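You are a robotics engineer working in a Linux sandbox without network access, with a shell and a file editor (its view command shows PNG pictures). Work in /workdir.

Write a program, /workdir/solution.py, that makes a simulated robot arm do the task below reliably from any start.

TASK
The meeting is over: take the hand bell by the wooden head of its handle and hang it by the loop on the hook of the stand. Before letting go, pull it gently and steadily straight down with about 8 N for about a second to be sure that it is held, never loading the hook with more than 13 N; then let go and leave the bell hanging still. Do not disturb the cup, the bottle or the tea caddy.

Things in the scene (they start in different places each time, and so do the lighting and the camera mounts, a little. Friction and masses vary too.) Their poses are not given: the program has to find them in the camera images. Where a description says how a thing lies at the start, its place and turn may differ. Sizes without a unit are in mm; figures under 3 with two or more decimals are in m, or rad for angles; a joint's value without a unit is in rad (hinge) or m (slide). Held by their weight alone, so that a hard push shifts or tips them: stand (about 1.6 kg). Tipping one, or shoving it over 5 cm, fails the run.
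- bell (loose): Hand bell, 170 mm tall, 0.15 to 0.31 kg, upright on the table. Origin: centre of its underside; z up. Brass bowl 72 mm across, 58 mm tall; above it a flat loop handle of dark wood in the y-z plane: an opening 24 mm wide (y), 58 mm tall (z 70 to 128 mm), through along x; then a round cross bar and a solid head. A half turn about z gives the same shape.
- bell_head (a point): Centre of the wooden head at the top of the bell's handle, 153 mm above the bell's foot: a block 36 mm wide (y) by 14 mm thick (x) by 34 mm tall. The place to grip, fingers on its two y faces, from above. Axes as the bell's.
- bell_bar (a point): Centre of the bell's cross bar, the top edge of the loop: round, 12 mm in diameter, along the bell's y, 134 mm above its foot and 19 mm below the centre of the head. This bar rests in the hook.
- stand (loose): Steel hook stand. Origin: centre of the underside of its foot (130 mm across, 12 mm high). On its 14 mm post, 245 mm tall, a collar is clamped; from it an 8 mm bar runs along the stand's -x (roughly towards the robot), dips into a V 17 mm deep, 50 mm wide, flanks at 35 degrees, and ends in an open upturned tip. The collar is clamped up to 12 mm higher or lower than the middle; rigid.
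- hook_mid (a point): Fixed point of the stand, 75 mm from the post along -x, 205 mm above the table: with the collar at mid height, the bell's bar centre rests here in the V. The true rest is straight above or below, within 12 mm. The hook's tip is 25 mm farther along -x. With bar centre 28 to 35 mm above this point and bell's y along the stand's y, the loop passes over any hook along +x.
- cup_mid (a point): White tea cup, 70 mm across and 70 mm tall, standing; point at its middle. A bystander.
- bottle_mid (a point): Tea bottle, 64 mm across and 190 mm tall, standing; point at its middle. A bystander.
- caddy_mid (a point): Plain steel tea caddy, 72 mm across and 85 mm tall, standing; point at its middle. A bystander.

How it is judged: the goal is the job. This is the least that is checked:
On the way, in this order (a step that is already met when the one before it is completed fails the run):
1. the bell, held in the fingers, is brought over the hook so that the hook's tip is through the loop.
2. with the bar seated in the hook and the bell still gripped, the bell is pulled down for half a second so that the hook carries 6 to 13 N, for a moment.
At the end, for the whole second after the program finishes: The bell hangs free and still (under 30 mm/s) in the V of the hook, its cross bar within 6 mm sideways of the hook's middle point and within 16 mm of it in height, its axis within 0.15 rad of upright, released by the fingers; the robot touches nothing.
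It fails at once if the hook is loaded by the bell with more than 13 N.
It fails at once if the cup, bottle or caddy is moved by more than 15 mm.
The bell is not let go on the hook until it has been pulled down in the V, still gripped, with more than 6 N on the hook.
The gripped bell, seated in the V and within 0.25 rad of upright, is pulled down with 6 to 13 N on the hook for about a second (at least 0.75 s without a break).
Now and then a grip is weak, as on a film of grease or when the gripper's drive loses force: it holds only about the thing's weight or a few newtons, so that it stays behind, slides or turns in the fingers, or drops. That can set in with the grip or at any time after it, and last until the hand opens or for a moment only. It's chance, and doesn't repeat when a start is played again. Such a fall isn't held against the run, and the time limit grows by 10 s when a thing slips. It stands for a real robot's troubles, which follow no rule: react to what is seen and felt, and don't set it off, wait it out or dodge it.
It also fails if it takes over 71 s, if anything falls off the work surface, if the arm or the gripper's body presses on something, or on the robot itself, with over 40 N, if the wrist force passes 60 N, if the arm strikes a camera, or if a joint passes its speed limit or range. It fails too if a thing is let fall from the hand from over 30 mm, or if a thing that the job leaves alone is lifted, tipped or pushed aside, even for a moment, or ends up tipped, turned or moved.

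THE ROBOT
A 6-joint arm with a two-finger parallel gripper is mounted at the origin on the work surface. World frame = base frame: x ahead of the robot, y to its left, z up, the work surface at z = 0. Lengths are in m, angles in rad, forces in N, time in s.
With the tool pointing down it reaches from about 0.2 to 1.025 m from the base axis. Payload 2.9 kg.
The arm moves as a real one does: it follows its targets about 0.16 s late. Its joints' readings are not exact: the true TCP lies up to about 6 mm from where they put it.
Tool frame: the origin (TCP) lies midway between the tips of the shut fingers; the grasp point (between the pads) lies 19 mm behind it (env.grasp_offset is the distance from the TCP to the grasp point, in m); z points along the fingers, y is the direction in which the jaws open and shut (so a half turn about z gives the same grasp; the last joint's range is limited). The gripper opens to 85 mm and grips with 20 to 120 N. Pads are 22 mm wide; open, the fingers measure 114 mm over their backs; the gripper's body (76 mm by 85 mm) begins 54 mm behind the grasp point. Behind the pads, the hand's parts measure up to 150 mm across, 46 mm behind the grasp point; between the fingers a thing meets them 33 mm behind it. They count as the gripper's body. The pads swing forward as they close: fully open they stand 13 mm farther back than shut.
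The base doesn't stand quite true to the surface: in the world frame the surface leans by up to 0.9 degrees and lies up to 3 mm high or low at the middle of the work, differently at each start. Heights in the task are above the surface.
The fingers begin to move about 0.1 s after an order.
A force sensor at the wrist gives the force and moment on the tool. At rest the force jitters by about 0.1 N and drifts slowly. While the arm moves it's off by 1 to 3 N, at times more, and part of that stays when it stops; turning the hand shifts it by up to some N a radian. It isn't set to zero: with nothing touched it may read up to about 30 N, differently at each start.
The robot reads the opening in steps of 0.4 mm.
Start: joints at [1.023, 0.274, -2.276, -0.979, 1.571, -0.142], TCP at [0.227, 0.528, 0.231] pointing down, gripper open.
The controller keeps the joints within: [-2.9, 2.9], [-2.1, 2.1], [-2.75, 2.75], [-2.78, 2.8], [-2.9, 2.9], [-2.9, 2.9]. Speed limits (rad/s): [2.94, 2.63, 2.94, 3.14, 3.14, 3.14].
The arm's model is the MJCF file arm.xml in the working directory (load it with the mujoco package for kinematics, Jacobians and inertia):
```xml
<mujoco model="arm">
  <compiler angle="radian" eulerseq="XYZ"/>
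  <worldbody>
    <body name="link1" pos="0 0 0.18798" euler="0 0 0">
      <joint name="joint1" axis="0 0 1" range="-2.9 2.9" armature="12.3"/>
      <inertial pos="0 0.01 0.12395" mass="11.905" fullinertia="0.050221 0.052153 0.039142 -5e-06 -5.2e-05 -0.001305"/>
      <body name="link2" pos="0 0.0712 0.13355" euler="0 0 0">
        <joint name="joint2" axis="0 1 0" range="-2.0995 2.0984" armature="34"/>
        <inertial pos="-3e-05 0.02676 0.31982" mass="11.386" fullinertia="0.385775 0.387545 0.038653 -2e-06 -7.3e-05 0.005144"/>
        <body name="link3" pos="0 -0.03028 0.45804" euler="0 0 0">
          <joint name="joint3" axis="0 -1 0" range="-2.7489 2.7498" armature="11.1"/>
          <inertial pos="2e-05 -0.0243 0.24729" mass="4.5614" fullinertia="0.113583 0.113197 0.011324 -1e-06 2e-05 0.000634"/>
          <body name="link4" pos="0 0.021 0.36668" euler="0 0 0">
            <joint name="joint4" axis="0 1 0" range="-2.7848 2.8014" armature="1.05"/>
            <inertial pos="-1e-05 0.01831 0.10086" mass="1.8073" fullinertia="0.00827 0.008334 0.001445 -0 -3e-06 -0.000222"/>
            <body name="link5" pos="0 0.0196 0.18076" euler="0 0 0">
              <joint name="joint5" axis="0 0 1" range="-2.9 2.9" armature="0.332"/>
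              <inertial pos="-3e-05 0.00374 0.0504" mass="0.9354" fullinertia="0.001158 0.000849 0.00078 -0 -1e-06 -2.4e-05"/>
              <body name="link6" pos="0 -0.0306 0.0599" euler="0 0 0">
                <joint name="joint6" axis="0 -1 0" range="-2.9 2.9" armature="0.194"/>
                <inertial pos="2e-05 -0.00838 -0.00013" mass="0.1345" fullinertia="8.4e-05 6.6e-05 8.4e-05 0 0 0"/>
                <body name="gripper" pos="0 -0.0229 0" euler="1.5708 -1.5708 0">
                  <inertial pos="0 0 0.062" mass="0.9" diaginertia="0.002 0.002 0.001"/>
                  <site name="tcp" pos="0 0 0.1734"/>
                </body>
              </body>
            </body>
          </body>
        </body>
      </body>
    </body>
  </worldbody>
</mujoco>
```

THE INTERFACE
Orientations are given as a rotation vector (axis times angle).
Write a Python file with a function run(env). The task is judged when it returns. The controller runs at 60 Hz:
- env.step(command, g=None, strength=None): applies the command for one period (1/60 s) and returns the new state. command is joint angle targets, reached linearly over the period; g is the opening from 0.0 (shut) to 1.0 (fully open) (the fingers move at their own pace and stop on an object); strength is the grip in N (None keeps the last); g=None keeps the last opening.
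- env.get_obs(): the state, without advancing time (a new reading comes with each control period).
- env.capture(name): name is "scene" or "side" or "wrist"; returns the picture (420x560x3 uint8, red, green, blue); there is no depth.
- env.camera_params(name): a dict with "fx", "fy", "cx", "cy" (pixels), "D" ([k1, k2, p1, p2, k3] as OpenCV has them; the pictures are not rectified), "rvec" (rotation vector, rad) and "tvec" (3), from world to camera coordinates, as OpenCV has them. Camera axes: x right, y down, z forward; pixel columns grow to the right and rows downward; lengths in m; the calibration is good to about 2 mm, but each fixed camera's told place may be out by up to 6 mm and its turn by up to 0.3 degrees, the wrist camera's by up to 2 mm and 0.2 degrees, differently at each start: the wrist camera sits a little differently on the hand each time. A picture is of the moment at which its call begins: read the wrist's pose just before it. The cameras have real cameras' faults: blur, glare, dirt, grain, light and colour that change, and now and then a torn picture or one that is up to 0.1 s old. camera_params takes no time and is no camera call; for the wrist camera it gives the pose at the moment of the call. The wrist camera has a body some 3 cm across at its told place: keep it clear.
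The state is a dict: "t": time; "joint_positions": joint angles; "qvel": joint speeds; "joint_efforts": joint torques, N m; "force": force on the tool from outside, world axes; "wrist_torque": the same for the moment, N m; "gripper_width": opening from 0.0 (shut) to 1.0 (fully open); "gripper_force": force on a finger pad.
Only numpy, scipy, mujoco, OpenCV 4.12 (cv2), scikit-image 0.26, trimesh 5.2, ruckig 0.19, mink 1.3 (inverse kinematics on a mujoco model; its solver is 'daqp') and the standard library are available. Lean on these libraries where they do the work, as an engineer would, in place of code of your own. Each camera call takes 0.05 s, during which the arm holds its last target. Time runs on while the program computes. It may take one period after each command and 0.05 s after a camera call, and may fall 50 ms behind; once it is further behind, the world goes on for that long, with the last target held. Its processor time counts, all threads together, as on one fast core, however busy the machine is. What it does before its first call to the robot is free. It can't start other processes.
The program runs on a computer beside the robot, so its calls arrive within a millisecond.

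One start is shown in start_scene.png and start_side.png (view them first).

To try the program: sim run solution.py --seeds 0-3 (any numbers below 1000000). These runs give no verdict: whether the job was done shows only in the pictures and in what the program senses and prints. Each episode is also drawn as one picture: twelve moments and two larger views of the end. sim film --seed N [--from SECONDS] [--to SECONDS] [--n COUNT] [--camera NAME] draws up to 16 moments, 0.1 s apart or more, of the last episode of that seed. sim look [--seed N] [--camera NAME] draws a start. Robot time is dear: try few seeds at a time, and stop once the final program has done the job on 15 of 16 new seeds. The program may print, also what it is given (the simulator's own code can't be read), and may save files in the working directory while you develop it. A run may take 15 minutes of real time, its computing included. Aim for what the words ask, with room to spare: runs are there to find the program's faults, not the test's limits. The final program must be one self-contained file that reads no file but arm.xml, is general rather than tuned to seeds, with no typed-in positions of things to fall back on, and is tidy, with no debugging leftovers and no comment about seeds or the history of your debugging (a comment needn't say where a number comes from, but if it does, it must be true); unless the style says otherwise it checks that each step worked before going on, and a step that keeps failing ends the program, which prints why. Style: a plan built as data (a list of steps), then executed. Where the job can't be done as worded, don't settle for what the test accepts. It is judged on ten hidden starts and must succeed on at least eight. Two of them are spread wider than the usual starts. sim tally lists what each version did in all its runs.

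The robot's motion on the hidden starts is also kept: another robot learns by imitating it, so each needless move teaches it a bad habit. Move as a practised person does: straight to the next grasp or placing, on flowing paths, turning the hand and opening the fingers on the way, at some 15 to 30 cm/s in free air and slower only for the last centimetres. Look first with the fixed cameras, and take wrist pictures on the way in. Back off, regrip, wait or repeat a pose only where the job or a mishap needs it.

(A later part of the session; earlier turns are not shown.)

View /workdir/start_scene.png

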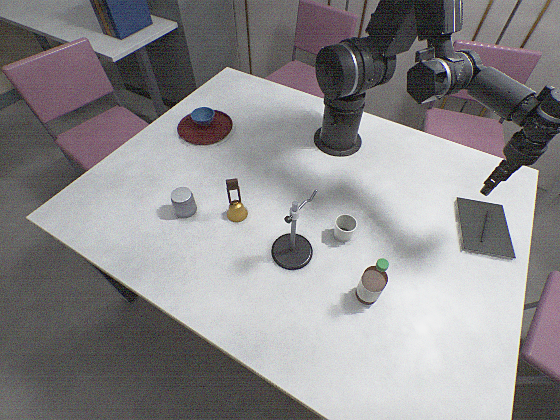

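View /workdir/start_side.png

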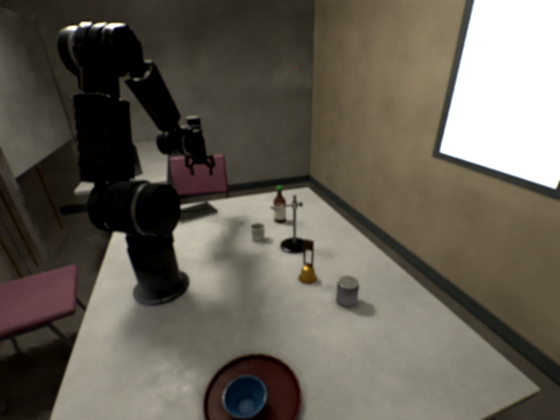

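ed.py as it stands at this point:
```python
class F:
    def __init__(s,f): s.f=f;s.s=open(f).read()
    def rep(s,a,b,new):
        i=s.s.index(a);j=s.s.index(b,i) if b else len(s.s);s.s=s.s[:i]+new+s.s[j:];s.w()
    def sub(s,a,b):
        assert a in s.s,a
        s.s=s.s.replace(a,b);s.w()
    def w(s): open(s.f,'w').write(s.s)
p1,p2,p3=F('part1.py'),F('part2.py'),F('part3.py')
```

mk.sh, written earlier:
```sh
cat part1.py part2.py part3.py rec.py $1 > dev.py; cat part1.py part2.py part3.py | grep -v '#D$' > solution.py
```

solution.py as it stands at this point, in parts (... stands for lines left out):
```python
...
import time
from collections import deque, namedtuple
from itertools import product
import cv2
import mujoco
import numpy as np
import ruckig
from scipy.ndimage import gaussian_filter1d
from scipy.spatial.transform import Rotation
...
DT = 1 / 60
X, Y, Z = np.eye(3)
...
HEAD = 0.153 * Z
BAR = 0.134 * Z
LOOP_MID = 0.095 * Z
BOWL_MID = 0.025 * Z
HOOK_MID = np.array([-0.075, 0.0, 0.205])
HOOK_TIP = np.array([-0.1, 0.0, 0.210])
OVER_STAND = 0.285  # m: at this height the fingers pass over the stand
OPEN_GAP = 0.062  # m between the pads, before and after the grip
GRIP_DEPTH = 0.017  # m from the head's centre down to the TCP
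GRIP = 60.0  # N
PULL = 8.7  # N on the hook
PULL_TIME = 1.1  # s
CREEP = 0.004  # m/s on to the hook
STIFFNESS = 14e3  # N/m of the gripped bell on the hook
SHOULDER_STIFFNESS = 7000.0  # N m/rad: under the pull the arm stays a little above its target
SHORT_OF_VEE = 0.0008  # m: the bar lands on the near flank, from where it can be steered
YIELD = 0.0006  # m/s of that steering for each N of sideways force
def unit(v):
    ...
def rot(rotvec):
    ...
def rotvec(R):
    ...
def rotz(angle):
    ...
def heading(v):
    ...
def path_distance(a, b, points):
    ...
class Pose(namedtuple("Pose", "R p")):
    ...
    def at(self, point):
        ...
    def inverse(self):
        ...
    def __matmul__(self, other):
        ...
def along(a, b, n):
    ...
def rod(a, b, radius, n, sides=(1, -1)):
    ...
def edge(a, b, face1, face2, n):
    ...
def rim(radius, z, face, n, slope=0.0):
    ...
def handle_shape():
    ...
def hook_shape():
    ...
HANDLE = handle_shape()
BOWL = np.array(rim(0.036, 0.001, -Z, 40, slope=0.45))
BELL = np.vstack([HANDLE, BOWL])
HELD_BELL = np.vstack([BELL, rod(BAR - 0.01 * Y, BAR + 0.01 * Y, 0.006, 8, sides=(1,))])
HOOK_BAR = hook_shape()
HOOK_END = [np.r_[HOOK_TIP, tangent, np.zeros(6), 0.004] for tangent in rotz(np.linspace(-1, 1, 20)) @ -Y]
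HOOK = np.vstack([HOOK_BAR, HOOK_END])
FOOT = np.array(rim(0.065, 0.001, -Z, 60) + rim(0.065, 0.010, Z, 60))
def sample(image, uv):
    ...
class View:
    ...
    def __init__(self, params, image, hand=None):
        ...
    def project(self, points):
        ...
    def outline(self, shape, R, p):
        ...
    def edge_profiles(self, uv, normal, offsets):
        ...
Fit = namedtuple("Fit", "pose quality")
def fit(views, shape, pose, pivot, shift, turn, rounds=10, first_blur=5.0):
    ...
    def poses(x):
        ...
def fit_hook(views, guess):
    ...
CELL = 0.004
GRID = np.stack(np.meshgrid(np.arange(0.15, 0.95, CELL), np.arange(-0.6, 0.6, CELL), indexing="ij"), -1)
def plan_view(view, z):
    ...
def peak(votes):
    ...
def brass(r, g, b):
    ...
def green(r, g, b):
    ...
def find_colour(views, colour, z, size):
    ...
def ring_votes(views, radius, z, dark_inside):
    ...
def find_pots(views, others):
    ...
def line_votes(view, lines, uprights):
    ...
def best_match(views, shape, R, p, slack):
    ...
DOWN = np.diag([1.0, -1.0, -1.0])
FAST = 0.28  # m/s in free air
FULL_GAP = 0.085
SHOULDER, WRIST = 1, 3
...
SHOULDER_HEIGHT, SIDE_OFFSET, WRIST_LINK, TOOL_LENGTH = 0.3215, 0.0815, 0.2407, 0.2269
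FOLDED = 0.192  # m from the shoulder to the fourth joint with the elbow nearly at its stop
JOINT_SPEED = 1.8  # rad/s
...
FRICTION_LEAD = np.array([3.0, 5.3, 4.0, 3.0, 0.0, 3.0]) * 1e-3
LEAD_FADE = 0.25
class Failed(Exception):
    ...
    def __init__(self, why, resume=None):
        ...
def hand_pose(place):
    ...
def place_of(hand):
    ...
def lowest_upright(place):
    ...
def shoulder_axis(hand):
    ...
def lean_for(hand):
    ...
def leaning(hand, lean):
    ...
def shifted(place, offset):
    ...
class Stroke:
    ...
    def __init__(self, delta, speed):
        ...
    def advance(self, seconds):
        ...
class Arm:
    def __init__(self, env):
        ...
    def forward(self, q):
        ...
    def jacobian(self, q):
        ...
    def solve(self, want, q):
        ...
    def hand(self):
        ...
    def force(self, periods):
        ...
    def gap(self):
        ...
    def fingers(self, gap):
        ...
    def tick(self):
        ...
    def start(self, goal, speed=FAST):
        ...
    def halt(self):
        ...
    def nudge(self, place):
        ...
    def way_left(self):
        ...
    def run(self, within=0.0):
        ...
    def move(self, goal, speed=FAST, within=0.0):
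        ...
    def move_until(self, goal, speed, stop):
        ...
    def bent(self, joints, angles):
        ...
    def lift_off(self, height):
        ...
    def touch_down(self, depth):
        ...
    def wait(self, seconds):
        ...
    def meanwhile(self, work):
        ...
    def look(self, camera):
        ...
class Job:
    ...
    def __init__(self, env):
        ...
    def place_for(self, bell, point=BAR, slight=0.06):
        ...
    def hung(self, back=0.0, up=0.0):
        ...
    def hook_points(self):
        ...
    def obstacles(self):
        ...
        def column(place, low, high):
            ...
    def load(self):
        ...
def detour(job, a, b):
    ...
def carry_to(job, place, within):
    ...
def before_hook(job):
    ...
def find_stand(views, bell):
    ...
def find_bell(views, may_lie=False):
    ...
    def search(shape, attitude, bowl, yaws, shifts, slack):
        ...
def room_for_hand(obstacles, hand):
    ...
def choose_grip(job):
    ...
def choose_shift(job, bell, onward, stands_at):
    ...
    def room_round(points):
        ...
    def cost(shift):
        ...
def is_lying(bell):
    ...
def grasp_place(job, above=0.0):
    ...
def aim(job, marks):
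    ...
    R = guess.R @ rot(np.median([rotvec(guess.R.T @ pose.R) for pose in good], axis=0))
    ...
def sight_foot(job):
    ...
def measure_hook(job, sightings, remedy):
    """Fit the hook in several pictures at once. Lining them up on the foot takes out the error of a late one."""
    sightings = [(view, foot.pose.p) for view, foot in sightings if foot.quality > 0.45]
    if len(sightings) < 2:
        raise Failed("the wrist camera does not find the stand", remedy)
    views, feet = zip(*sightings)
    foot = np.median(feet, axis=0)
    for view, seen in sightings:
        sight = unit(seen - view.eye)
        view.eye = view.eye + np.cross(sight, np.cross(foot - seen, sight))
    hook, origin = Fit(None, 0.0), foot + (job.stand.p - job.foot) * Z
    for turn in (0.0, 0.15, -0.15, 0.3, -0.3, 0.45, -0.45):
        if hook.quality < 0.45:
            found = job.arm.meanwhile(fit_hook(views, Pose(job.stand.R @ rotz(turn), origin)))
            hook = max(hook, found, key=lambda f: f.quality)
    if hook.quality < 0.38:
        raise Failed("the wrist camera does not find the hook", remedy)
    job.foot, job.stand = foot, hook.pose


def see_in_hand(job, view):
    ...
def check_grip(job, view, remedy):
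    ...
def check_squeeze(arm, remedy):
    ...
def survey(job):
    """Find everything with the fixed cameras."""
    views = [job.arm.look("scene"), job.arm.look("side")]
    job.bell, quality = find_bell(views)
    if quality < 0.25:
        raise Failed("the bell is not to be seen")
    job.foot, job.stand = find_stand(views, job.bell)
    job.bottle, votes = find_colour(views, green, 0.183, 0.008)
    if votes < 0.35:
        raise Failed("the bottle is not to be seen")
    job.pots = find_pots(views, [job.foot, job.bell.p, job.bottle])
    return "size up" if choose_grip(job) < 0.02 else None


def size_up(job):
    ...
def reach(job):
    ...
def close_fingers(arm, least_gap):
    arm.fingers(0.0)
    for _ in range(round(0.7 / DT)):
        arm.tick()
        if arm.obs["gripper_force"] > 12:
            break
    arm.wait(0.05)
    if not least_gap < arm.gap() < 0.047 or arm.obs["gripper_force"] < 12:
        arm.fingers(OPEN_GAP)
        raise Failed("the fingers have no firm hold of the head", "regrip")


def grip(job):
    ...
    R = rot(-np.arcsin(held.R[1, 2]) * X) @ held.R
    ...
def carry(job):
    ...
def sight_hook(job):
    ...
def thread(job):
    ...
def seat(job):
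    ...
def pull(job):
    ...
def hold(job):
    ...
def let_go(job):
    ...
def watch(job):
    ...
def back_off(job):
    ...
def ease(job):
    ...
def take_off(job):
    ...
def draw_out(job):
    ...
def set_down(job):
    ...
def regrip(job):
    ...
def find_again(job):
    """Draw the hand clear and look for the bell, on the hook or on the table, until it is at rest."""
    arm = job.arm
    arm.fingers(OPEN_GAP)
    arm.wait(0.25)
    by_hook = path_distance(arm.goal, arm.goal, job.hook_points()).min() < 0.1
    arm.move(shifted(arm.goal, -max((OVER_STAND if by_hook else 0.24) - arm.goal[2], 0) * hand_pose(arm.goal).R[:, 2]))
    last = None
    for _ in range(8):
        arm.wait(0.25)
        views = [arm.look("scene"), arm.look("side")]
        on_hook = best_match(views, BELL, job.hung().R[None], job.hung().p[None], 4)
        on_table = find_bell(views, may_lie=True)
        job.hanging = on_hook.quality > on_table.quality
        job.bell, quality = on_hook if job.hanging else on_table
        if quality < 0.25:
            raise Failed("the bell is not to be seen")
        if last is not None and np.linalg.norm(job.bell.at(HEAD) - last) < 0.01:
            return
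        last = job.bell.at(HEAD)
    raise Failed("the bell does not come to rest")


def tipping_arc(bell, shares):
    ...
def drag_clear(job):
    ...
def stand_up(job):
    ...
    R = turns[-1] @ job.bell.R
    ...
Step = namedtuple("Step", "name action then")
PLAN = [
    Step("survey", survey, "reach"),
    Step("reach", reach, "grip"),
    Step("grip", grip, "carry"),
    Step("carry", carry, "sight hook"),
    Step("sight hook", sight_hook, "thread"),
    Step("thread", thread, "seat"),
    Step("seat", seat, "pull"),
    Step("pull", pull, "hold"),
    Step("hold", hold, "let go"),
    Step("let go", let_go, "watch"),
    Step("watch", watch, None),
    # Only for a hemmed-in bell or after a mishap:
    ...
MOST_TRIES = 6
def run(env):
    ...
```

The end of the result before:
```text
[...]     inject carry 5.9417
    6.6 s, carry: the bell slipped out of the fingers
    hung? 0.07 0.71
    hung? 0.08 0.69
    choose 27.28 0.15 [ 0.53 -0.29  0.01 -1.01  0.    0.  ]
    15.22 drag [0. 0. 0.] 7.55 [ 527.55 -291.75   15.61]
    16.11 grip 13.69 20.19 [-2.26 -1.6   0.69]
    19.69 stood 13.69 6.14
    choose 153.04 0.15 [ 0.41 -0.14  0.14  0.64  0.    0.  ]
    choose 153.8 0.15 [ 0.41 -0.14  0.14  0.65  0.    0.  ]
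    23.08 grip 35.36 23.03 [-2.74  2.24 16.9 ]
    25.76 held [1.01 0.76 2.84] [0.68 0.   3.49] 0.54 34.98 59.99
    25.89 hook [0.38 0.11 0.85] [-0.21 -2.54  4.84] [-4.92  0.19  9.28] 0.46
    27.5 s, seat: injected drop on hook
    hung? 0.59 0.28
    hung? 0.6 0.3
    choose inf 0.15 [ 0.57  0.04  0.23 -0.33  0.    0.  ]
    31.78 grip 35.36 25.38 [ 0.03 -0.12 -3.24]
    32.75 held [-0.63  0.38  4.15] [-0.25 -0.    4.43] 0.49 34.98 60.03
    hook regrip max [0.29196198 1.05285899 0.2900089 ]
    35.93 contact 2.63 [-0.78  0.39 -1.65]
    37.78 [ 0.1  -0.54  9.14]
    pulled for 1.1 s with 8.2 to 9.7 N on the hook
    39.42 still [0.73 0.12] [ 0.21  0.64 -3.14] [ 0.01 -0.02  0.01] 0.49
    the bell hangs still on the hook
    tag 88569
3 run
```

```bash
cd /workdir; python - <<'E'
from ed import *
p3.rep("        on_table = find_bell","        if quality < 0.25:\n            raise",'''        job.hanging = on_hook.quality > 0.28
        job.bell, quality = on_hook if job.hanging else find_bell(views, may_lie=True)
''')
p3.sub("round(0.7 / DT)","round(1.0 / DT)");p3.sub("hook.quality < 0.45","hook.quality < 0.43")
E
sh mk.sh; sed -n '1,50p;304,760p' solution.py
```

```bash
cd /workdir; sed -n '760,$p' solution.py; awk 'length>120{print FILENAME":"FNR}' solution.py
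```

```text
"""Hang a hand bell on the hook of a stand, test it with a pull, and let go.

The fixed cameras find the things, the wrist camera refines their poses on the
way in, and the wrist force sensor guides the seating and the pull. The job is
the list PLAN at the end of the file.
"""
import time
from collections import deque, namedtuple
from itertools import product

import cv2
import mujoco
import numpy as np
import ruckig
from scipy.ndimage import gaussian_filter1d
from scipy.spatial.transform import Rotation

cv2.setNumThreads(1)

DT = 1 / 60
X, Y, Z = np.eye(3)

# The things (m), each in its own frame.
HEAD = 0.153 * Z
BAR = 0.134 * Z
LOOP_MID = 0.095 * Z
BOWL_MID = 0.025 * Z
HOOK_MID = np.array([-0.075, 0.0, 0.205])
HOOK_TIP = np.array([-0.1, 0.0, 0.210])

OVER_STAND = 0.285  # m: at this height the fingers pass over the stand
OPEN_GAP = 0.062  # m between the pads, before and after the grip
GRIP_DEPTH = 0.017  # m from the head's centre down to the TCP
GRIP = 60.0  # N
PULL = 8.7  # N on the hook
PULL_TIME = 1.1  # s
CREEP = 0.004  # m/s on to the hook
STIFFNESS = 14e3  # N/m of the gripped bell on the hook
SHOULDER_STIFFNESS = 7000.0  # N m/rad: under the pull the arm stays a little above its target
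SHORT_OF_VEE = 0.0008  # m: the bar lands on the near flank, from where it can be steered
YIELD = 0.0006  # m/s of that steering for each N of sideways force


def unit(v):
    return v / np.sqrt((v * v).sum(-1, keepdims=True) + 1e-18)


def rot(rotvec):
    return Rotation.from_rotvec(rotvec).as_matrix()

        hidden |= path_distance(*view.project(np.array(upright)), uv.reshape(-1, 2)).reshape(hidden.shape) < 5
    scores = []
    for offset in 1.3 * np.mgrid[-1:2, -1:2].reshape(2, -1).T:
        left, *middle, right = (sample(grey, uv + offset + k * normal) for k in (-3.5, -0.8, 0.8, 3.5))
        darker = np.minimum(left, right) - np.minimum(*middle)
        lighter = np.maximum(*middle) - np.maximum(left, right)
        strength = np.tanh(np.maximum(darker, lighter).clip(0) / 0.12)
        scores.append(np.where(hidden, 0.3, strength).mean(1) - 0.005 * offset @ offset)
    return np.max(scores, axis=0)


def best_match(views, shape, R, p, slack):
    """Of a batch of poses, the one whose outline is darkest inside; a view may be `slack` pixels out."""
    total = 0
    for view in views:
        grey = np.log(view.light @ np.ones(3, np.float32))
        uv, normal, seen = view.outline(shape, R, p)
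        scores = []
        for offset in np.mgrid[-slack:slack + 1, -slack:slack + 1].reshape(2, -1).T:
            contrast = sample(grey, uv + offset + normal) - sample(grey, uv + offset - normal)
            scores.append((np.tanh(contrast / 0.4) * seen).sum(-1) / (seen.sum(-1) + 1) - 0.004 * offset @ offset)
        total = total + np.max(scores, axis=0) / len(views)
    best = total.argmax()
    return Fit(Pose(R[best], p[best]), total[best])


# ------------------------------------------------------------------- the arm

DOWN = np.diag([1.0, -1.0, -1.0])
FAST = 0.28  # m/s in free air
FULL_GAP = 0.085
SHOULDER, WRIST = 1, 3
# From arm.xml (m): the shoulder's height, the wrist's offset to the side, the link from the
# fourth joint to the tool's axis, and the length from there to the TCP.
SHOULDER_HEIGHT, SIDE_OFFSET, WRIST_LINK, TOOL_LENGTH = 0.3215, 0.0815, 0.2407, 0.2269
FOLDED = 0.192  # m from the shoulder to the fourth joint with the elbow nearly at its stop
JOINT_SPEED = 1.8  # rad/s
# When a joint starts or reverses, its target is put ahead to overcome its friction (rad).
# The lead fades (s) as the servo's own integrator takes over.
FRICTION_LEAD = np.array([3.0, 5.3, 4.0, 3.0, 0.0, 3.0]) * 1e-3
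LEAD_FADE = 0.25


class Failed(Exception):
    """A step did not work; `resume` names the step to go on from."""

    def __init__(self, why, resume=None):
        super().__init__(why)
        self.resume = resume


def hand_pose(place):
    """A place is x, y, z of the TCP and the hand's heading, pitch and roll from straight down."""
    return Pose(Rotation.from_euler("ZYX", place[3:]).as_matrix() @ DOWN, place[:3])


def place_of(hand):
    """The place of a hand pose, with the heading that needs the least turn of the last joint."""
    yaw, pitch, roll = Rotation.from_matrix(hand.R @ DOWN).as_euler("ZYX")
    yaw -= 2 * np.pi * np.round((yaw - heading(hand.p)) / (2 * np.pi))
    return np.r_[hand.p, yaw, pitch, roll]


def lowest_upright(place):
    """How low the TCP can come here before the hand has to lean."""
    out = np.sqrt(place[:2] @ place[:2] - SIDE_OFFSET ** 2) - WRIST_LINK
    return SHOULDER_HEIGHT - TOOL_LENGTH + np.sqrt(max(FOLDED ** 2 - out ** 2, 0))


def shoulder_axis(hand):
    wrist = hand.at(-TOOL_LENGTH * Z)
    return rotz(heading(wrist) - np.arcsin(min(SIDE_OFFSET / np.linalg.norm(wrist[:2]), 1))) @ Y


def lean_for(hand):
    """Near the base the elbow cannot fold far enough: the least outward lean of the hand that makes up for it."""
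    axis, leans = shoulder_axis(hand), np.linspace(0, 1.2, 61)
    to_joint = -TOOL_LENGTH * hand.R[:, 2] - WRIST_LINK * unit(np.cross(hand.R[:, 2], axis))
    spans = np.linalg.norm(np.cross(hand.p + rot(np.outer(leans, axis)) @ to_joint - SHOULDER_HEIGHT * Z, axis), axis=1)
    return np.interp(FOLDED, np.maximum.accumulate(spans), leans)


def leaning(hand, lean):
    return Pose(rot(lean * shoulder_axis(hand)) @ hand.R, hand.p)


def shifted(place, offset):
    return place + np.r_[offset, 0, 0, 0]


class Stroke:
    """A straight, jerk-limited move. Strokes that overlap add up to a rounded path."""

    def __init__(self, delta, speed):
        self.delta, self.clock, self.done = delta, 0.0, 0.0
        self.length = max(np.linalg.norm(delta[:3]), 0.2 * np.abs(delta[3:]).max(), 1e-6)
        task = ruckig.InputParameter(1)
        task.target_position = [self.length]
        task.max_velocity, task.max_acceleration, task.max_jerk = [speed], [0.7], [5.0]
        self.profile = ruckig.Trajectory(1)
        ruckig.Ruckig(1).calculate(task, self.profile)

    def advance(self, seconds):
        self.clock = min(self.clock + seconds, self.profile.duration)
        before, self.done = self.done, self.profile.at_time(self.clock)[0][0]
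        return self.delta * (self.done - before) / self.length


class Arm:
    def __init__(self, env):
        self.model = mujoco.MjModel.from_xml_path("arm.xml")
        self.data = mujoco.MjData(self.model)
        self.env, self.obs = env, env.get_obs()
        self.q = np.array(self.obs["joint_positions"])
        self.direction, self.lead = np.zeros(6), np.zeros(6)
        self.place = self.goal = place_of(self.hand())
        self.strokes, self.pace, self.lean = [], 1.0, 0.0
        self.opening, self.strength, self.full_strength = 1.0, 20.0, 20.0
        self.least_gap = None  # fingers closer than this have lost what they held
        self.forces = deque([self.obs["force"]], maxlen=60)

    def forward(self, q):
        self.data.qpos[:] = q
        mujoco.mj_kinematics(self.model, self.data)
        return Pose(self.data.site_xmat[0].reshape(3, 3).copy(), self.data.site_xpos[0].copy())

    def jacobian(self, q):
        self.forward(q)
        mujoco.mj_comPos(self.model, self.data)
        J = np.zeros((6, 6))
        mujoco.mj_jacSite(self.model, self.data, J[:3], J[3:], 0)
        return J

    def solve(self, want, q):
        """Joint angles for a hand pose close to that of q."""
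        for _ in range(2):
            now = self.forward(q)
            error = np.r_[want.p - now.p, rotvec(want.R @ now.R.T)]
            q = q + np.linalg.lstsq(self.jacobian(q), error, rcond=1e-3)[0]
        return q

    def hand(self):
        return self.forward(self.obs["joint_positions"])

    def force(self, periods):
        return np.mean(list(self.forces)[-periods:], axis=0)

    def gap(self):
        return self.obs["gripper_width"] * FULL_GAP

    def fingers(self, gap):
        """Move the fingers with their lightest grip."""
        self.opening, self.strength, self.full_strength = gap / FULL_GAP, 20.0, 20.0
        self.least_gap = None

    def tick(self):
        """One control period."""
        self.place = self.place + sum(stroke.advance(self.pace * DT) for stroke in self.strokes)
        self.strokes = [s for s in self.strokes if s.clock < s.profile.duration]
        hand = hand_pose(self.place)
        self.lean += np.clip(lean_for(hand) - self.lean, -1.2 * DT, 1.2 * DT)
        before, self.q = self.q, self.solve(leaning(hand, self.lean), self.q)
        self.pace = np.clip(self.pace + 0.1 * (JOINT_SPEED - np.abs(self.q - before).max() / DT), 0.2, 1.0)
        direction = np.clip(self.direction + (self.q - before) / 5e-4, -1, 1)
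        self.lead = self.lead * (1 - DT / LEAD_FADE) + FRICTION_LEAD * (direction - self.direction)
        self.direction = direction
        self.strength = min(self.strength + 100 * DT, self.full_strength)
        self.obs = self.env.step(self.q + self.lead, self.opening, self.strength)
        self.forces.append(self.obs["force"])
        if self.least_gap and self.gap() < self.least_gap:
            self.fingers(OPEN_GAP)
            raise Failed("the bell slipped out of the fingers", "find again")

    def start(self, goal, speed=FAST):
        """Add a stroke from the last goal to a new one."""
        self.strokes.append(Stroke(goal - self.goal, speed))
        self.goal = goal

    def halt(self):
        self.goal, self.strokes = self.place, []

    def nudge(self, place):
        """Step to a place very close by."""
        self.place = self.goal = place
        self.tick()

    def way_left(self):
        return sum(stroke.length - stroke.done for stroke in self.strokes)

    def run(self, within=0.0):
        """Drive until no more than `within` of the way is left."""
        while self.strokes and self.way_left() >= within:
            self.tick()

    def move(self, goal, speed=FAST, within=0.0):
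        self.start(goal, speed)
        self.run(within)

    def move_until(self, goal, speed, stop):
        """Move until `stop()` is true, and say whether it came true."""
        self.start(goal, speed)
        while self.strokes:
            self.tick()
            if stop():
                self.halt()
                return True
        return False

    def bent(self, joints, angles):
        """The place reached by turning only these joints."""
        q = self.q.copy()
        q[joints] += angles
        return place_of(leaning(self.forward(q), -self.lean))

    def lift_off(self, height):
        """Rise out of a contact, with the shoulder alone: the wrist would start sooner and press down."""
        resting = self.hand().p[2]
        self.start(self.bent(SHOULDER, -height / np.linalg.norm(self.place[:2])), 0.03)
        for _ in range(round(0.8 / DT)):
            self.tick()
            if self.hand().p[2] > resting + 0.0004:
                break
            self.lead[SHOULDER] = -2 * FRICTION_LEAD[SHOULDER]  # kept up until the joint has come free
        self.run()

    def touch_down(self, depth):
        """Sink slowly, at most so far, until something is felt; say whether it was."""
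        self.wait(0.25)
        free = self.force(5)
        return self.move_until(shifted(self.goal, -depth * Z), 0.008, lambda: (self.force(2) - free)[2] > 1.3)

    def wait(self, seconds):
        for _ in range(round(seconds / DT)):
            self.tick()

    def meanwhile(self, work):
        """Keep the arm going while a generator computes, and return its result."""
        last = time.thread_time()
        try:
            while True:
                next(work)
                if time.thread_time() - last > 0.6 * DT:
                    self.tick()
                    last = time.thread_time()
        except StopIteration as end:
            return end.value

    def look(self, camera):
        self.obs = self.env.get_obs()
        return View(self.env.camera_params(camera), self.env.capture(camera), self.hand())


# ------------------------------------------------------------------- the job

class Job:
    """What is known so far. `stand` is raised or lowered by as much as its collar is."""

    def __init__(self, env):
        self.arm = Arm(env)
        self.bell = self.stand = self.foot = self.bottle = self.pots = None
        self.grip_point = HEAD
        self.held = self.gripped = None  # the bell's pose in the hand, now and when it was gripped
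        self.hanging = False  # the bell was last found on the hook
        self.table = 0.0  # the height of the table where the bell was picked up
        self.free = None  # the wrist's reading with the bell held clear of the hook

    def place_for(self, bell, point=BAR, slight=0.06):
        """The hand's place that gives the held bell this pose, exactly so at `point`; a slight tilt stays."""
        place = place_of(bell @ self.held.inverse())
        place[4:] *= np.abs(place[4:]) > slight
        place[:3] = bell.at(point) - hand_pose(place).R @ self.held.at(point)
        return place

    def hung(self, back=0.0, up=0.0):
        """The bell's pose on the hook, or short of it and above it."""
        return Pose(self.stand.R, self.stand.at(HOOK_MID - BAR - back * X + up * Z))

    def hook_points(self):
        return np.linspace(self.stand.at(HOOK_TIP * Z), self.stand.at(HOOK_TIP), 6)

    def obstacles(self):
        """Everything that must not be touched, as centres and radii of balls."""
        def column(place, low, high):
            return place + np.outer(np.arange(low, high, 0.015), Z)

        disc = self.foot + rotz(np.arange(0, 6.2, 0.4)) @ X * 0.053
        parts = [(self.hook_points(), 0.008), (column(self.foot, 0.0, 0.25), 0.016), (disc, 0.013),
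                 (column(self.bottle, 0.01, 0.17), 0.033)] + [(column(pot, 0.0, 0.07), 0.038) for pot in self.pots]
        return np.vstack([c for c, _ in parts]), np.concatenate([np.full(len(c), r) for c, r in parts])

    def load(self):
        """The hook's force on the bell, in the stand's axes."""
        return self.stand.R.T @ (self.arm.force(2) - self.free)


def detour(job, a, b):
    """Corners (none or one) of the shortest carry from a to b round hook, post, bottle and base."""
    points = np.vstack([job.hook_points(), job.foot, job.bottle, np.zeros(3)])
    margins = np.r_[np.full(6, 0.06), 0.1, 0.11, 0.28]
    margins = np.minimum(margins, 0.9 * np.minimum(path_distance(a, a, points), path_distance(b, b, points)))
    if (path_distance(a, b, points) > margins).all():
        return []
    corners = GRID[::6, ::6].reshape(-1, 2)
    room = np.minimum(path_distance(a, corners, points), path_distance(corners, b, points)) - margins
    first, second = np.linalg.norm(corners - a[:2], axis=1), np.linalg.norm(corners - b[:2], axis=1)
    best = np.argmin(first + second - 50 * np.minimum(room.min(1), 0))
    return [np.r_[corners[best], (a + (b - a) * first[best] / (first + second)[best])[2:]]]


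def carry_to(job, place, within):
    for corner in detour(job, job.arm.goal, place):
        job.arm.move(corner, within=0.06)
    job.arm.move(place, within=within)


def before_hook(job):
    place = job.place_for(job.hung(0.12, 0.045 - job.stand.p[2]))
    place[2] = max(place[2], lowest_upright(place))
    return place


def find_stand(views, bell):
    """The stand's foot, and its pose with the hook's heading (roughly towards the robot) and height."""
    foot, foot_votes = peak(ring_votes(views, 0.066, 0.006, True))
    turns, heights = (a.ravel() for a in np.meshgrid(np.linspace(-1.2, 1.2, 81), np.linspace(-0.012, 0.012, 7)))
    R, p = rotz(heading(foot) + turns), foot + np.outer(heights, Z)
    lines = HOOK_BAR[::2, :3] @ R.transpose(0, 2, 1) + p[:, None]
    uprights = [(foot, foot + 0.25 * Z), (bell.p, bell.at(0.17 * Z))]
    votes = np.average([line_votes(view, lines, uprights) for view in views], axis=0, weights=[2, 1]) - 0.1 * turns ** 2
    best = votes.argmax()
    if foot_votes < 0.35 or votes[best] < 0.2:
        raise Failed("the stand or its hook is not to be seen")
    return foot, Pose(R[best], p[best])


def find_bell(views, may_lie=False):
    """The bell on the table: its bowl by colour, its handle by outline."""
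    spot, votes = find_colour(views, brass, BOWL_MID[2], 0.015)

    def search(shape, attitude, bowl, yaws, shifts, slack):
        yaw, dx, dy = (a.ravel() for a in np.meshgrid(yaws, shifts, shifts))
        R = rotz(np.radians(yaw)) @ attitude
        return best_match(views, shape, R, bowl + np.outer(dx, X) + np.outer(dy, Y) - R @ BOWL_MID, slack)

    cells = 5 if votes > 0.85 else 9  # a partly hidden bowl gives a poorer place
    rough = [search(BELL[::3], np.eye(3), spot + BOWL_MID, np.arange(0, 180, 20), 0.005 * np.arange(-cells, cells + 1), 1)]
    if may_lie:
        rough += [search(BELL[::3], attitude, spot + 0.031 * Z, np.arange(0, 360, 4), 0.008 * np.arange(-2, 3), 1)
                  for attitude in (rot(1.74 * Y), rot(1.68 * Y) @ rotz(np.pi / 2))]  # head flat, head on edge
    pose = max(rough, key=lambda match: match.quality).pose
    yaws = np.arange(-4, 5) if is_lying(pose) else np.arange(0, 180, 5)
    found = search(BELL, pose.R, pose.at(BOWL_MID), yaws, [-0.002, 0.002], 2)
    return found


def room_for_hand(obstacles, hand):
    """The least distance from pads, finger links, body, camera and wrist to the obstacles."""
    centres, radii = obstacles
    points = (centres - hand.p) @ hand.R
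    boxes = (([-0.012, -0.047, -0.25], [0.012, 0.047, 0.0]),
             ([-0.02, -0.072, -0.25], [0.02, 0.072, -0.04]),
             ([-0.04, -0.045, -0.25], [0.04, 0.045, -0.07]),
             ([0.04, 0.005, -0.25], [0.085, 0.04, -0.125]))
    distances = [np.linalg.norm(points - np.clip(points, *box), axis=1) for box in boxes]
    link = unit(np.cross(hand.R[:, 2], shoulder_axis(hand)))
    wrist = hand.at(-TOOL_LENGTH * Z) - np.outer(np.linspace(0, WRIST_LINK, 7), link)
    distances += list(np.linalg.norm(centres - wrist[:, None], axis=-1) - 0.055)
    return (distances - radii).min()


def choose_grip(job):
    """Settle how to hold the bell: with room for the hand and the least turning.

    The proper grip is from straight above on the head's narrow faces. Where that is hemmed in,
    the hand slants or takes the head's top or broad faces, or a fallen bell's loop, to draw the bell
    clear first. Returns the room that the proper grip has.
    """
    lying, obstacles = is_lying(job.bell), job.obstacles()
    if job.hanging:
        holds, pitches = [(HEAD, 0.0, GRIP_DEPTH)], [0.0]
    elif lying:
        holds, pitches = [(HEAD, 0.0, 0.006), (LOOP_MID, 0.0, 0.006)], [0.0, 0.3, -0.3]
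    else:
        holds = list(product([HEAD], (0.0, np.pi / 2), (GRIP_DEPTH, 0.0)))
        pitches = [0.0, 0.14, -0.14, 0.35, -0.35, 0.6, -0.6]
    options = []
    for flip, (rank, (point, twist, depth)), pitch in product((0.0, np.pi), enumerate(holds), pitches):
        bell = job.bell @ Pose(rotz(flip), 0 * Z)
        yaw = heading(-bell.R[:, 2]) + flip if lying else heading(bell.R[:, 0]) + twist
        R = rotz(yaw) @ rot(pitch * Y) @ DOWN
        hand = Pose(R, bell.at(point) + depth * R[:, 2])
        place, lean = place_of(hand), max(lean_for(hand), lean_for(Pose(R, hand.at(-0.05 * Z))))
        room = np.inf if job.hanging else room_for_hand(obstacles, leaning(hand, lean))
        cost = abs(place[3] - job.arm.goal[3]) + abs(place[3] - heading(job.stand.R[:, 0]))
        cost += 300 * max(abs(place[3] - heading(place)) - 2.5, 0)  # the last joint's range
        cost += 3000 * max((0.012 if lying else 0.005) - room, 0)
        cost += 25 * abs(pitch) + 60 * lean + 10 * (rank > 0) + rank
        cost += 2.5 * flip * lying  # a fallen bell is seen best with the camera over its bowl
        options.append((cost, room, bell, point, hand))
    _, room, job.bell, job.grip_point, hand = min(options, key=lambda option: option[0])
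    if room < -0.015:
        raise Failed("there is no room for the hand round the bell", "find again")
    job.held = hand.inverse() @ job.bell
    return options[0][1]


def choose_shift(job, bell, onward, stands_at):
    """The shortest clear, level shift of hand and bell to where the bell can be stood and gripped properly.

    `onward` lists the hand's further shifts for standing it, and `stands_at` is where it would stand unshifted.
    """
    hand, obstacles = hand_pose(job.arm.goal), job.obstacles()
    spine = np.array([bell.at(z * Z) for z in (0.01, 0.07, 0.11, 0.155)])

    def room_round(points):
        return (np.linalg.norm(points[..., None, :] - obstacles[0], axis=-1) - obstacles[1]).min(-1)

    def cost(shift):
        stages, end = np.outer([1 / 3, 2 / 3, 1], shift), stands_at + shift
        rooms = [room_for_hand(obstacles, Pose(hand.R, hand.p + stage)) for stage in (*stages, *(shift + onward))]
        rooms += list((room_round(spine + stages[:, None]) - [0.035, 0.02, 0.02, 0.02]).ravel())
        rooms += [room_round(end) - 0.045, path_distance(end, end, job.hook_points()).min() - 0.085]
        too_near = max(0.44 - np.linalg.norm(end[:2]), 0) + max(0.40 - np.linalg.norm((hand.p + shift)[:2]), 0)
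        return np.linalg.norm(shift) + 20 * np.maximum(0.015 - np.array(rooms), 0).sum() + 5 * too_near

    ways = rotz(np.arange(12) * np.pi / 6) @ X
    return min([0 * X] + [length * way for length in (0.04, 0.07, 0.11, 0.16) for way in ways], key=cost)


def is_lying(bell):
    return bell.R[2, 2] < 0.5


def grasp_place(job, above=0.0):
    place = job.place_for(job.bell, job.grip_point, slight=0.2 if is_lying(job.bell) else 0.06)
    return shifted(place, -above * hand_pose(place).R[:, 2])


def aim(job, marks):
    """Refine the bell's pose from wrist pictures, taken with these lengths of way left."""
    arm = job.arm
    guesses, shift, turn = [job.bell], [0.007, 0.007, 0.005], [0.02, 0.02, 0.18]
    if is_lying(job.bell):  # the fixed cameras can hardly tell a flat head from one on edge
        guesses, turn = [job.bell, job.bell @ Pose(rotz(np.pi / 2), 0 * Z)], [0.06, 0.06, 0.1]
    fits = [[] for _ in guesses]
    for mark in marks:
        arm.run(mark)
        view = arm.look("wrist")
        for guess, found in zip(guesses, fits):
            found.append(arm.meanwhile(fit([view], BELL, guess, HEAD, shift, turn)))
    guess, found = max(zip(guesses, fits), key=lambda pair: sum(f.quality for f in pair[1]))
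    good = [f.pose for f in found if f.quality > max(0.38, max(g.quality for g in found) - 0.1)]
    if max(f.quality for f in found) < 0.46 and not is_lying(guess):
        turned = max((arm.meanwhile(fit([view], BELL, guess @ Pose(rotz(angle), 0 * Z), HEAD, shift, turn))
                      for angle in np.radians([36, 72, 108, 144])), key=lambda f: f.quality)
        if turned.quality > 0.5:
            job.bell = turned.pose
```

```text
            job.bell = turned.pose
            raise Failed("the bell is turned otherwise than it seemed", "reach")
    if not good:
        raise Failed("the wrist camera does not find the bell", "find again")
    R = guess.R @ rot(np.median([rotvec(guess.R.T @ pose.R) for pose in good], axis=0))
    job.held = job.held @ job.bell.inverse() @ guess
    job.bell = Pose(R, np.median([pose.at(HEAD) for pose in good], axis=0) - R @ HEAD)


def sight_foot(job):
    """A wrist picture, and the stand's foot in it."""
    view = job.arm.look("wrist")
    guess = Pose(job.stand.R, job.foot)
    return view, job.arm.meanwhile(fit([view], FOOT, guess, 0 * Z, [0.008, 0.008, 0.005], 0 * Z, rounds=6))


def measure_hook(job, sightings, remedy):
    """Fit the hook in several pictures at once. Lining them up on the foot takes out the error of a late one."""
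    sightings = [(view, foot.pose.p) for view, foot in sightings if foot.quality > 0.45]
    if len(sightings) < 2:
        raise Failed("the wrist camera does not find the stand", remedy)
    views, feet = zip(*sightings)
    foot = np.median(feet, axis=0)
    for view, seen in sightings:
        sight = unit(seen - view.eye)
        view.eye = view.eye + np.cross(sight, np.cross(foot - seen, sight))
    hook, origin = Fit(None, 0.0), foot + (job.stand.p - job.foot) * Z
    for turn in (0.0, 0.15, -0.15, 0.3, -0.3, 0.45, -0.45):
        if hook.quality < 0.43:
            found = job.arm.meanwhile(fit_hook(views, Pose(job.stand.R @ rotz(turn), origin)))
            hook = max(hook, found, key=lambda f: f.quality)
    if hook.quality < 0.38:
        raise Failed("the wrist camera does not find the hook", remedy)
    job.foot, job.stand = foot, hook.pose


def see_in_hand(job, view):
    """Measure the bell's pose in the fingers, and say whether that worked."""
    found = job.arm.meanwhile(fit([view], HELD_BELL, view.hand @ job.held, HEAD,
                                  [0.002, 0.0015, 0.008], [0.025, 0.07, 0.05], rounds=12))
    if found.quality > 0.4:
        job.held = view.hand.inverse() @ found.pose
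    return found.quality > 0.4


def check_grip(job, view, remedy):
    if not see_in_hand(job, view):
        raise Failed("the bell is not seen where it was gripped", remedy)
    slide = np.linalg.norm(job.held.at(HEAD) - job.gripped.at(HEAD))
    tilt = np.linalg.norm(job.held.R[:, 2] - job.gripped.R[:, 2])
    if slide > 0.010 or tilt > 0.15:
        raise Failed("the bell has moved in the fingers", remedy)
    check_squeeze(job.arm, remedy)


def check_squeeze(arm, remedy):
    if arm.obs["gripper_force"] < 0.4 * GRIP:
        raise Failed("the grip has gone weak", remedy)


# ------------------------------------------------------------------- the steps

def survey(job):
    """Find everything with the fixed cameras."""
    views = [job.arm.look("scene"), job.arm.look("side")]
    job.bell, quality = find_bell(views)
    if quality < 0.25:
        raise Failed("the bell is not to be seen")
    job.foot, job.stand = find_stand(views, job.bell)
    job.bottle, votes = find_colour(views, green, 0.183, 0.008)
    if votes < 0.35:
        raise Failed("the bottle is not to be seen")
    job.pots = find_pots(views, [job.foot, job.bell.p, job.bottle])
    return "size up" if choose_grip(job) < 0.02 else None


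def size_up(job):
    """The bell stands close to the hook: measure both from above before going down between them."""
    arm = job.arm
    arm.fingers(OPEN_GAP)
    arm.start(shifted(arm.goal, (OVER_STAND - arm.goal[2]) * Z), 0.1)
    arm.move(np.r_[job.bell.p[:2], OVER_STAND, heading(job.foot - job.bell.p), 0, 0])
    aim(job, (0, 0))
    sightings = [sight_foot(job), sight_foot(job)]
    measure_hook(job, sightings, "reach")


def reach(job):
    """Go over the bell and down round its head, aiming with the wrist camera on the way."""
    arm = job.arm
    choose_grip(job)
    arm.fingers(OPEN_GAP)
    grasp = grasp_place(job)
    passes_stand = path_distance(arm.goal, grasp, job.hook_points()).min() < 0.1
    rise = max((OVER_STAND if passes_stand else 0.24) - grasp[2], 0.08)
    over = grasp_place(job, rise / np.cos(grasp[4]))
    if passes_stand:
        arm.start(shifted(arm.goal, (over[2] - arm.goal[2]) * Z), 0.1)
    arm.move(over, within=0.045)
    lying = is_lying(job.bell)
    aiming_height = 0.08 if lying else 0.045
    arm.start(grasp_place(job, aiming_height), 0.12)
    aim(job, (0.045, 0.028, 0.012))
    arm.start(grasp_place(job, aiming_height))
    arm.move(grasp_place(job, 0.012 if lying else 0.0), 0.1)
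    return "drag clear" if lying else None


def close_fingers(arm, least_gap):
    arm.fingers(0.0)
    for _ in range(round(1.0 / DT)):
        arm.tick()
        if arm.obs["gripper_force"] > 12:
            break
    arm.wait(0.05)
    if not least_gap < arm.gap() < 0.047 or arm.obs["gripper_force"] < 12:
        arm.fingers(OPEN_GAP)
        raise Failed("the fingers have no firm hold of the head", "regrip")


def grip(job):
    """Close lightly. The pads push down as they tighten, so the full grip comes with the lift."""
    arm = job.arm
    arm.wait(0.5 if job.hanging else 0.05)
    if job.hanging:  # close while rising, to spare the hook that push
        arm.start(arm.bent(SHOULDER, -0.012), 0.02)
    narrow_faces = abs(job.held.R[1, 1]) > 0.7
    close_fingers(arm, 0.030 if narrow_faces else 0.010)
    held = arm.hand().inverse() @ job.bell
    # The pads centre the head between them and square it up.
    R = rot(-np.arcsin(held.R[1, 2]) * X) @ held.R
    job.held = job.gripped = Pose(R, arm.hand().inverse().at(job.bell.at(HEAD)) * [1, 0, 1] - R @ HEAD)
    arm.least_gap = 0.025 if narrow_faces else 0.006
    if job.hanging:
        return "ease"
    job.table = job.bell.p[2]
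    proper = narrow_faces and -held.R[2, 2] > np.cos(0.18) and -held.at(HEAD)[2] > GRIP_DEPTH / 2
    return None if proper else "draw out"


def carry(job):
    """Lift the bell clear of cup and caddy, and bring it in front of the hook."""
    arm = job.arm
    beside_hook = path_distance(arm.goal, arm.goal, job.hook_points()).min() < 0.1
    arm.move(shifted(arm.goal, -0.118 * hand_pose(arm.goal).R[:, 2]), within=0.116)
    arm.full_strength = GRIP
    arm.run(within=0.02 if beside_hook else 0.04)
    carry_to(job, before_hook(job), within=0.025)


def sight_hook(job):
    """Measure the hook, and the bell in the hand, while closing in on the hook's tip."""
    arm = job.arm
    arm.start(job.place_for(job.hung(0.05, 0.028)), 0.07)
    sightings, way = [], arm.strokes[-1].length
    for share in (0.76, 0.48, 0.2):
        arm.run(share * way)
        sightings.append(sight_foot(job))
    check_grip(job, sightings[-1][0], "set down")
    measure_hook(job, sightings, "back off")


def thread(job):
    """Pass the loop over the hook's tip, as far as the V."""
    arm = job.arm
    free = arm.force(15)
    arm.move(job.place_for(job.hung(0.05, 0.028)), within=0.006)
    arm.start(job.place_for(job.hung(up=0.027)), 0.08)
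    while arm.way_left() > 0.008:
        arm.tick()
        if (free - arm.force(3)) @ job.stand.R[:, 0] > 3.0:
            raise Failed("the loop ran into the hook", "back off")


def seat(job):
    """Lower the bar into the V, the last millimetres slowly, until the hook is felt."""
    arm = job.arm
    job.free = arm.force(15)
    arm.start(job.place_for(job.hung(SHORT_OF_VEE, 0.008)), 0.05)
    while arm.way_left() > 0.0005:
        arm.tick()
        if job.load()[2] > 3.5:
            raise Failed("the bar met the hook early", "ease")
    arm.start(shifted(arm.goal, -0.02 * Z), CREEP)
    creeping = 0.0
    while arm.strokes:
        arm.tick()
        creeping += DT
        if creeping > 0.6:
            job.free = np.median(list(arm.forces)[-40:-20], axis=0)
        if job.load()[2] > (1.6 if creeping > 0.6 else 2.5):
            return arm.halt()
    raise Failed("no hook is felt under the bar", "take off")


def pull(job):
    """Follow the flank to the bottom of the V and sink until the hook carries the pull.

    Only shoulder and wrist are used, each turning on the way it already turns: a joint
    that stops or reverses sticks, and starts again with a jerk.
    """
    arm = job.arm
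    touch = arm.hand().p[2]
    joints = [SHOULDER, WRIST]
    outward = unit(arm.hand().p * [1, 1, 0])
    give = arm.place[:2] @ arm.place[:2] / SHOULDER_STIFFNESS
    to_joints = np.linalg.inv(np.array([outward, Z]) @ arm.jacobian(arm.q)[:3, joints])
    for _ in range(round(1.5 / DT)):
        check_squeeze(arm, "ease")
        sideways, _, carried = job.load()
        if carried > PULL - 1 and sideways < 1.5:
            return None
        if abs(sideways) > 4.0:
            job.stand = job.stand @ Pose(np.eye(3), np.sign(sideways) * 0.001 * X)
            raise Failed("the bar sits on a flank of the V", "ease")
        goal = PULL - 0.6 * np.clip(sideways, 0, 3)  # less while still on the flank
        wanted = arm.hand().p[2] - (goal - carried) / STIFFNESS - goal * give
        step = [YIELD * max(sideways, 0) * DT, np.clip(wanted - arm.place[2], -CREEP * DT, 0)]
        arm.nudge(arm.bent(joints, to_joints @ step))
    if job.load()[2] > 7:
        return None
    if touch - arm.hand().p[2] > 0.002:
        raise Failed("the fingers slide on the head", "take off")
    raise Failed("the pull does not build up", "ease")


def hold(job):
    """Keep up the pull. An excess is let off at the wrist, as the big joints only start with a jerk."""
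    arm = job.arm
    loads = []
    for _ in range(round(PULL_TIME / DT)):
        loads.append(job.load()[2])
        if loads[-1] < 6.4:
            raise Failed("the pull gave way", "ease")
        arm.nudge(arm.bent(WRIST, -0.001 * DT * max(loads[-1] - 10.5, 0)))
    print(f"pulled for {PULL_TIME} s with {min(loads):.1f} to {max(loads):.1f} N on the hook")


def let_go(job):
    arm = job.arm
    arm.fingers(OPEN_GAP)
    for _ in range(60):
        arm.tick()
        if arm.gap() > 0.05:
            return arm.move(shifted(arm.goal, -0.07 * hand_pose(arm.goal).R[:, 2]), 0.18)
    raise Failed("the fingers do not open")


def watch(job):
    """Watch the bell for half a swing at a time until it hangs still in the V."""
    arm = job.arm
    arm.wait(0.15)
    pose, track = job.hung(), deque(maxlen=7)
    for _ in range(100):
        view = arm.look("wrist")
        found = arm.meanwhile(fit([view], BELL, pose, BAR, [0.002, 0.002, 0.002], [0.04, 0.04, 0.08], rounds=8))
        if found.quality < 0.35:
            continue
        pose = found.pose
        track.append(view.project(pose.p) - view.project(job.hung().p))
        swing = np.ptp(track, axis=0) / view.focal * np.linalg.norm(pose.p - view.eye)
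        if len(track) == track.maxlen and np.linalg.norm(swing) < 0.002:
            if np.linalg.norm((pose.at(BAR) - job.hung().at(BAR))[:2]) > 0.006:
                raise Failed("the bell hangs beside the V", "find again")
            return
    raise Failed("the bell is not seen hanging still")


def back_off(job):
    """Draw back from the hook and find it afresh."""
    arm = job.arm
    arm.move(job.place_for(job.hung(0.06, 0.028)), 0.1, within=0.01)
    arm.move(before_hook(job), 0.15)
    job.foot, job.stand = find_stand([arm.look("scene"), arm.look("side")], arm.hand() @ job.held)
    carry_to(job, before_hook(job), within=0.0)


def ease(job):
    """Lift the bar just off the hook to seat it afresh."""
    arm = job.arm
    arm.lift_off(0.005)
    arm.full_strength = GRIP
    arm.wait(0.6)
    check_grip(job, arm.look("wrist"), "take off")
    arm.move(job.place_for(job.hung(SHORT_OF_VEE, 0.012)), 0.05)


def take_off(job):
    """Lift the untested bell off the hook, as it may not be let go there."""
    arm = job.arm
    arm.lift_off(0.004)
    arm.move_until(shifted(arm.goal, 0.06 * Z), 0.03, lambda: job.load()[2] < 0.7)
    see_in_hand(job, arm.look("wrist"))
    arm.move(job.place_for(job.hung(up=0.033)), 0.05)
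    see_in_hand(job, arm.look("wrist"))
    arm.move(job.place_for(job.hung(up=0.033)), 0.05, within=0.002)
    arm.move(job.place_for(job.hung(0.09, 0.033)), 0.1, within=0.01)


def draw_out(job):
    """Just lift a bell that is held in a makeshift grip, to move it to where there is room."""
    job.arm.lift_off(0.008)


def set_down(job):
    """Stand the bell on the table nearby, where it can be gripped properly."""
    arm = job.arm
    margin = 0.008 if see_in_hand(job, arm.look("wrist")) else 0.035
    bell = hand_pose(arm.goal) @ job.held
    below = bell.at(HEAD) * [1, 1, 0] + job.table * Z
    height = (bell.p - below)[2]
    shift = choose_shift(job, bell, np.outer([0.5, 1], -height * Z), below)
    down = job.place_for(Pose(rotz(heading(bell.R[:, 0])), below + shift))
    arm.move(shifted(down, height * Z), 0.2, within=0.005)
    arm.move(shifted(down, min(margin, height) * Z), 0.15)
    if not arm.touch_down(margin + 0.02):
        raise Failed("the table is not felt under the bell")
    job.bell, job.hanging = arm.hand() @ job.held, False


def regrip(job):
    """Open the hand, and put it squarely round the head again; after a large turn, check once more."""
    arm = job.arm
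    arm.fingers(OPEN_GAP)
    arm.wait(0.4)
    aim(job, (0, 0))
    choose_grip(job)
    place = grasp_place(job)
    change = np.abs(place - arm.goal)
    if is_lying(job.bell) or change[:2].max() > 0.02:
        return "find again"
    arm.start(np.r_[place[:3], arm.goal[3:]], 0.05)
    arm.move(place)
    return "regrip" if change[3:].max() > 0.25 else None


def find_again(job):
    """Draw the hand clear and look for the bell, on the hook or on the table, until it is at rest."""
    arm = job.arm
    arm.fingers(OPEN_GAP)
    arm.wait(0.25)
    by_hook = path_distance(arm.goal, arm.goal, job.hook_points()).min() < 0.1
    arm.move(shifted(arm.goal, -max((OVER_STAND if by_hook else 0.24) - arm.goal[2], 0) * hand_pose(arm.goal).R[:, 2]))
    last = None
    for _ in range(8):
        arm.wait(0.25)
        views = [arm.look("scene"), arm.look("side")]
        on_hook = best_match(views, BELL, job.hung().R[None], job.hung().p[None], 4)
        job.hanging = on_hook.quality > 0.28
        job.bell, quality = on_hook if job.hanging else find_bell(views, may_lie=True)
        if quality < 0.25:
            raise Failed("the bell is not to be seen")
        if last is not None and np.linalg.norm(job.bell.at(HEAD) - last) < 0.01:
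            return
        last = job.bell.at(HEAD)
    raise Failed("the bell does not come to rest")


def tipping_arc(bell, shares):
    """Turns of a fallen bell, and shifts of its head, at these shares of the way up over its rim."""
    axis = bell.R[:, 2]
    hinge = unit(np.cross(axis, Z))
    radius = bell.R @ HEAD - 0.036 * np.cross(axis, hinge)
    turns = rot(np.outer(shares, np.arccos(axis[2]) * hinge))
    return turns, turns @ radius - radius


def drag_clear(job):
    """Take hold of a fallen bell and, if need be, drag it to where there is room to stand it up."""
    arm, bell = job.arm, job.bell
    if not arm.touch_down(0.06):
        raise Failed("the table is not felt beside the bell", "find again")
    arm.lift_off(0.009)
    arc = tipping_arc(bell, np.linspace(0, 1, 7))[1]
    drag = choose_shift(job, bell, arc + bell.R @ (HEAD - job.grip_point), (bell.at(HEAD) + arc[-1]) * [1, 1, 0])
    arm.wait(0.4)
    close_fingers(arm, 0.005)
    if drag.any():
        arm.move(shifted(arm.goal, 0.008 * Z), 0.05, within=0.002)
        arm.move(shifted(arm.goal, drag), 0.08, within=0.005)
        arm.move(shifted(arm.goal, -0.006 * Z), 0.05)
        job.bell = Pose(bell.R, bell.p + drag)
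    return None if job.grip_point is HEAD else "find again"


def stand_up(job):
    """Tip a fallen bell back over its rim, holding the head so lightly that it turns between the pads."""
    arm, begin = job.arm, job.arm.goal
    arm.fingers(arm.gap() - 0.0006)
    shares = np.r_[np.zeros(45), (1 - np.cos(np.linspace(0, np.pi, 150))) / 2, np.ones(20)]
    turns, shifts = tipping_arc(job.bell, shares)
    for shift in shifts:
        arm.opening = max(arm.opening + 1e-4 * DT * (arm.obs["gripper_force"] - 6.0) / FULL_GAP, 0)
        arm.nudge(shifted(begin, shift))
    R = turns[-1] @ job.bell.R
    job.bell = Pose(R, job.bell.at(HEAD) + shifts[-1] - R @ HEAD)


# A step goes on to `then`, unless it returns the name of another or fails.
Step = namedtuple("Step", "name action then")
PLAN = [
    Step("survey", survey, "reach"),
    Step("reach", reach, "grip"),
    Step("grip", grip, "carry"),
    Step("carry", carry, "sight hook"),
    Step("sight hook", sight_hook, "thread"),
    Step("thread", thread, "seat"),
    Step("seat", seat, "pull"),
    Step("pull", pull, "hold"),
    Step("hold", hold, "let go"),
    Step("let go", let_go, "watch"),
    Step("watch", watch, None),
    # Only for a hemmed-in bell or after a mishap:
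    Step("size up", size_up, "reach"),
    Step("draw out", draw_out, "set down"),
    Step("back off", back_off, "sight hook"),
    Step("ease", ease, "seat"),
    Step("take off", take_off, "set down"),
    Step("set down", set_down, "regrip"),
    Step("regrip", regrip, "grip"),
    Step("find again", find_again, "reach"),
    Step("drag clear", drag_clear, "stand up"),
    Step("stand up", stand_up, "regrip"),
]
MOST_TRIES = 6


def run(env):
    job = Job(env)
    steps = {step.name: step for step in PLAN}
    tries = dict.fromkeys(steps, 0)
    name, why = PLAN[0].name, "the bell cannot be gripped properly"
    while name:
        tries[name] += 1
        if tries[name] > MOST_TRIES:
            print(f"giving up after {MOST_TRIES} tries of '{name}': {why}")
            return
        try:
            name = steps[name].action(job) or steps[name].then
        except Failed as failure:
            job.arm.halt()
            why = str(failure)
            print(f"{job.arm.obs['t']:.1f} s, {name}: {why}")
            name = failure.resume or name
    print("the bell hangs still on the hook")
solution.py:649
```

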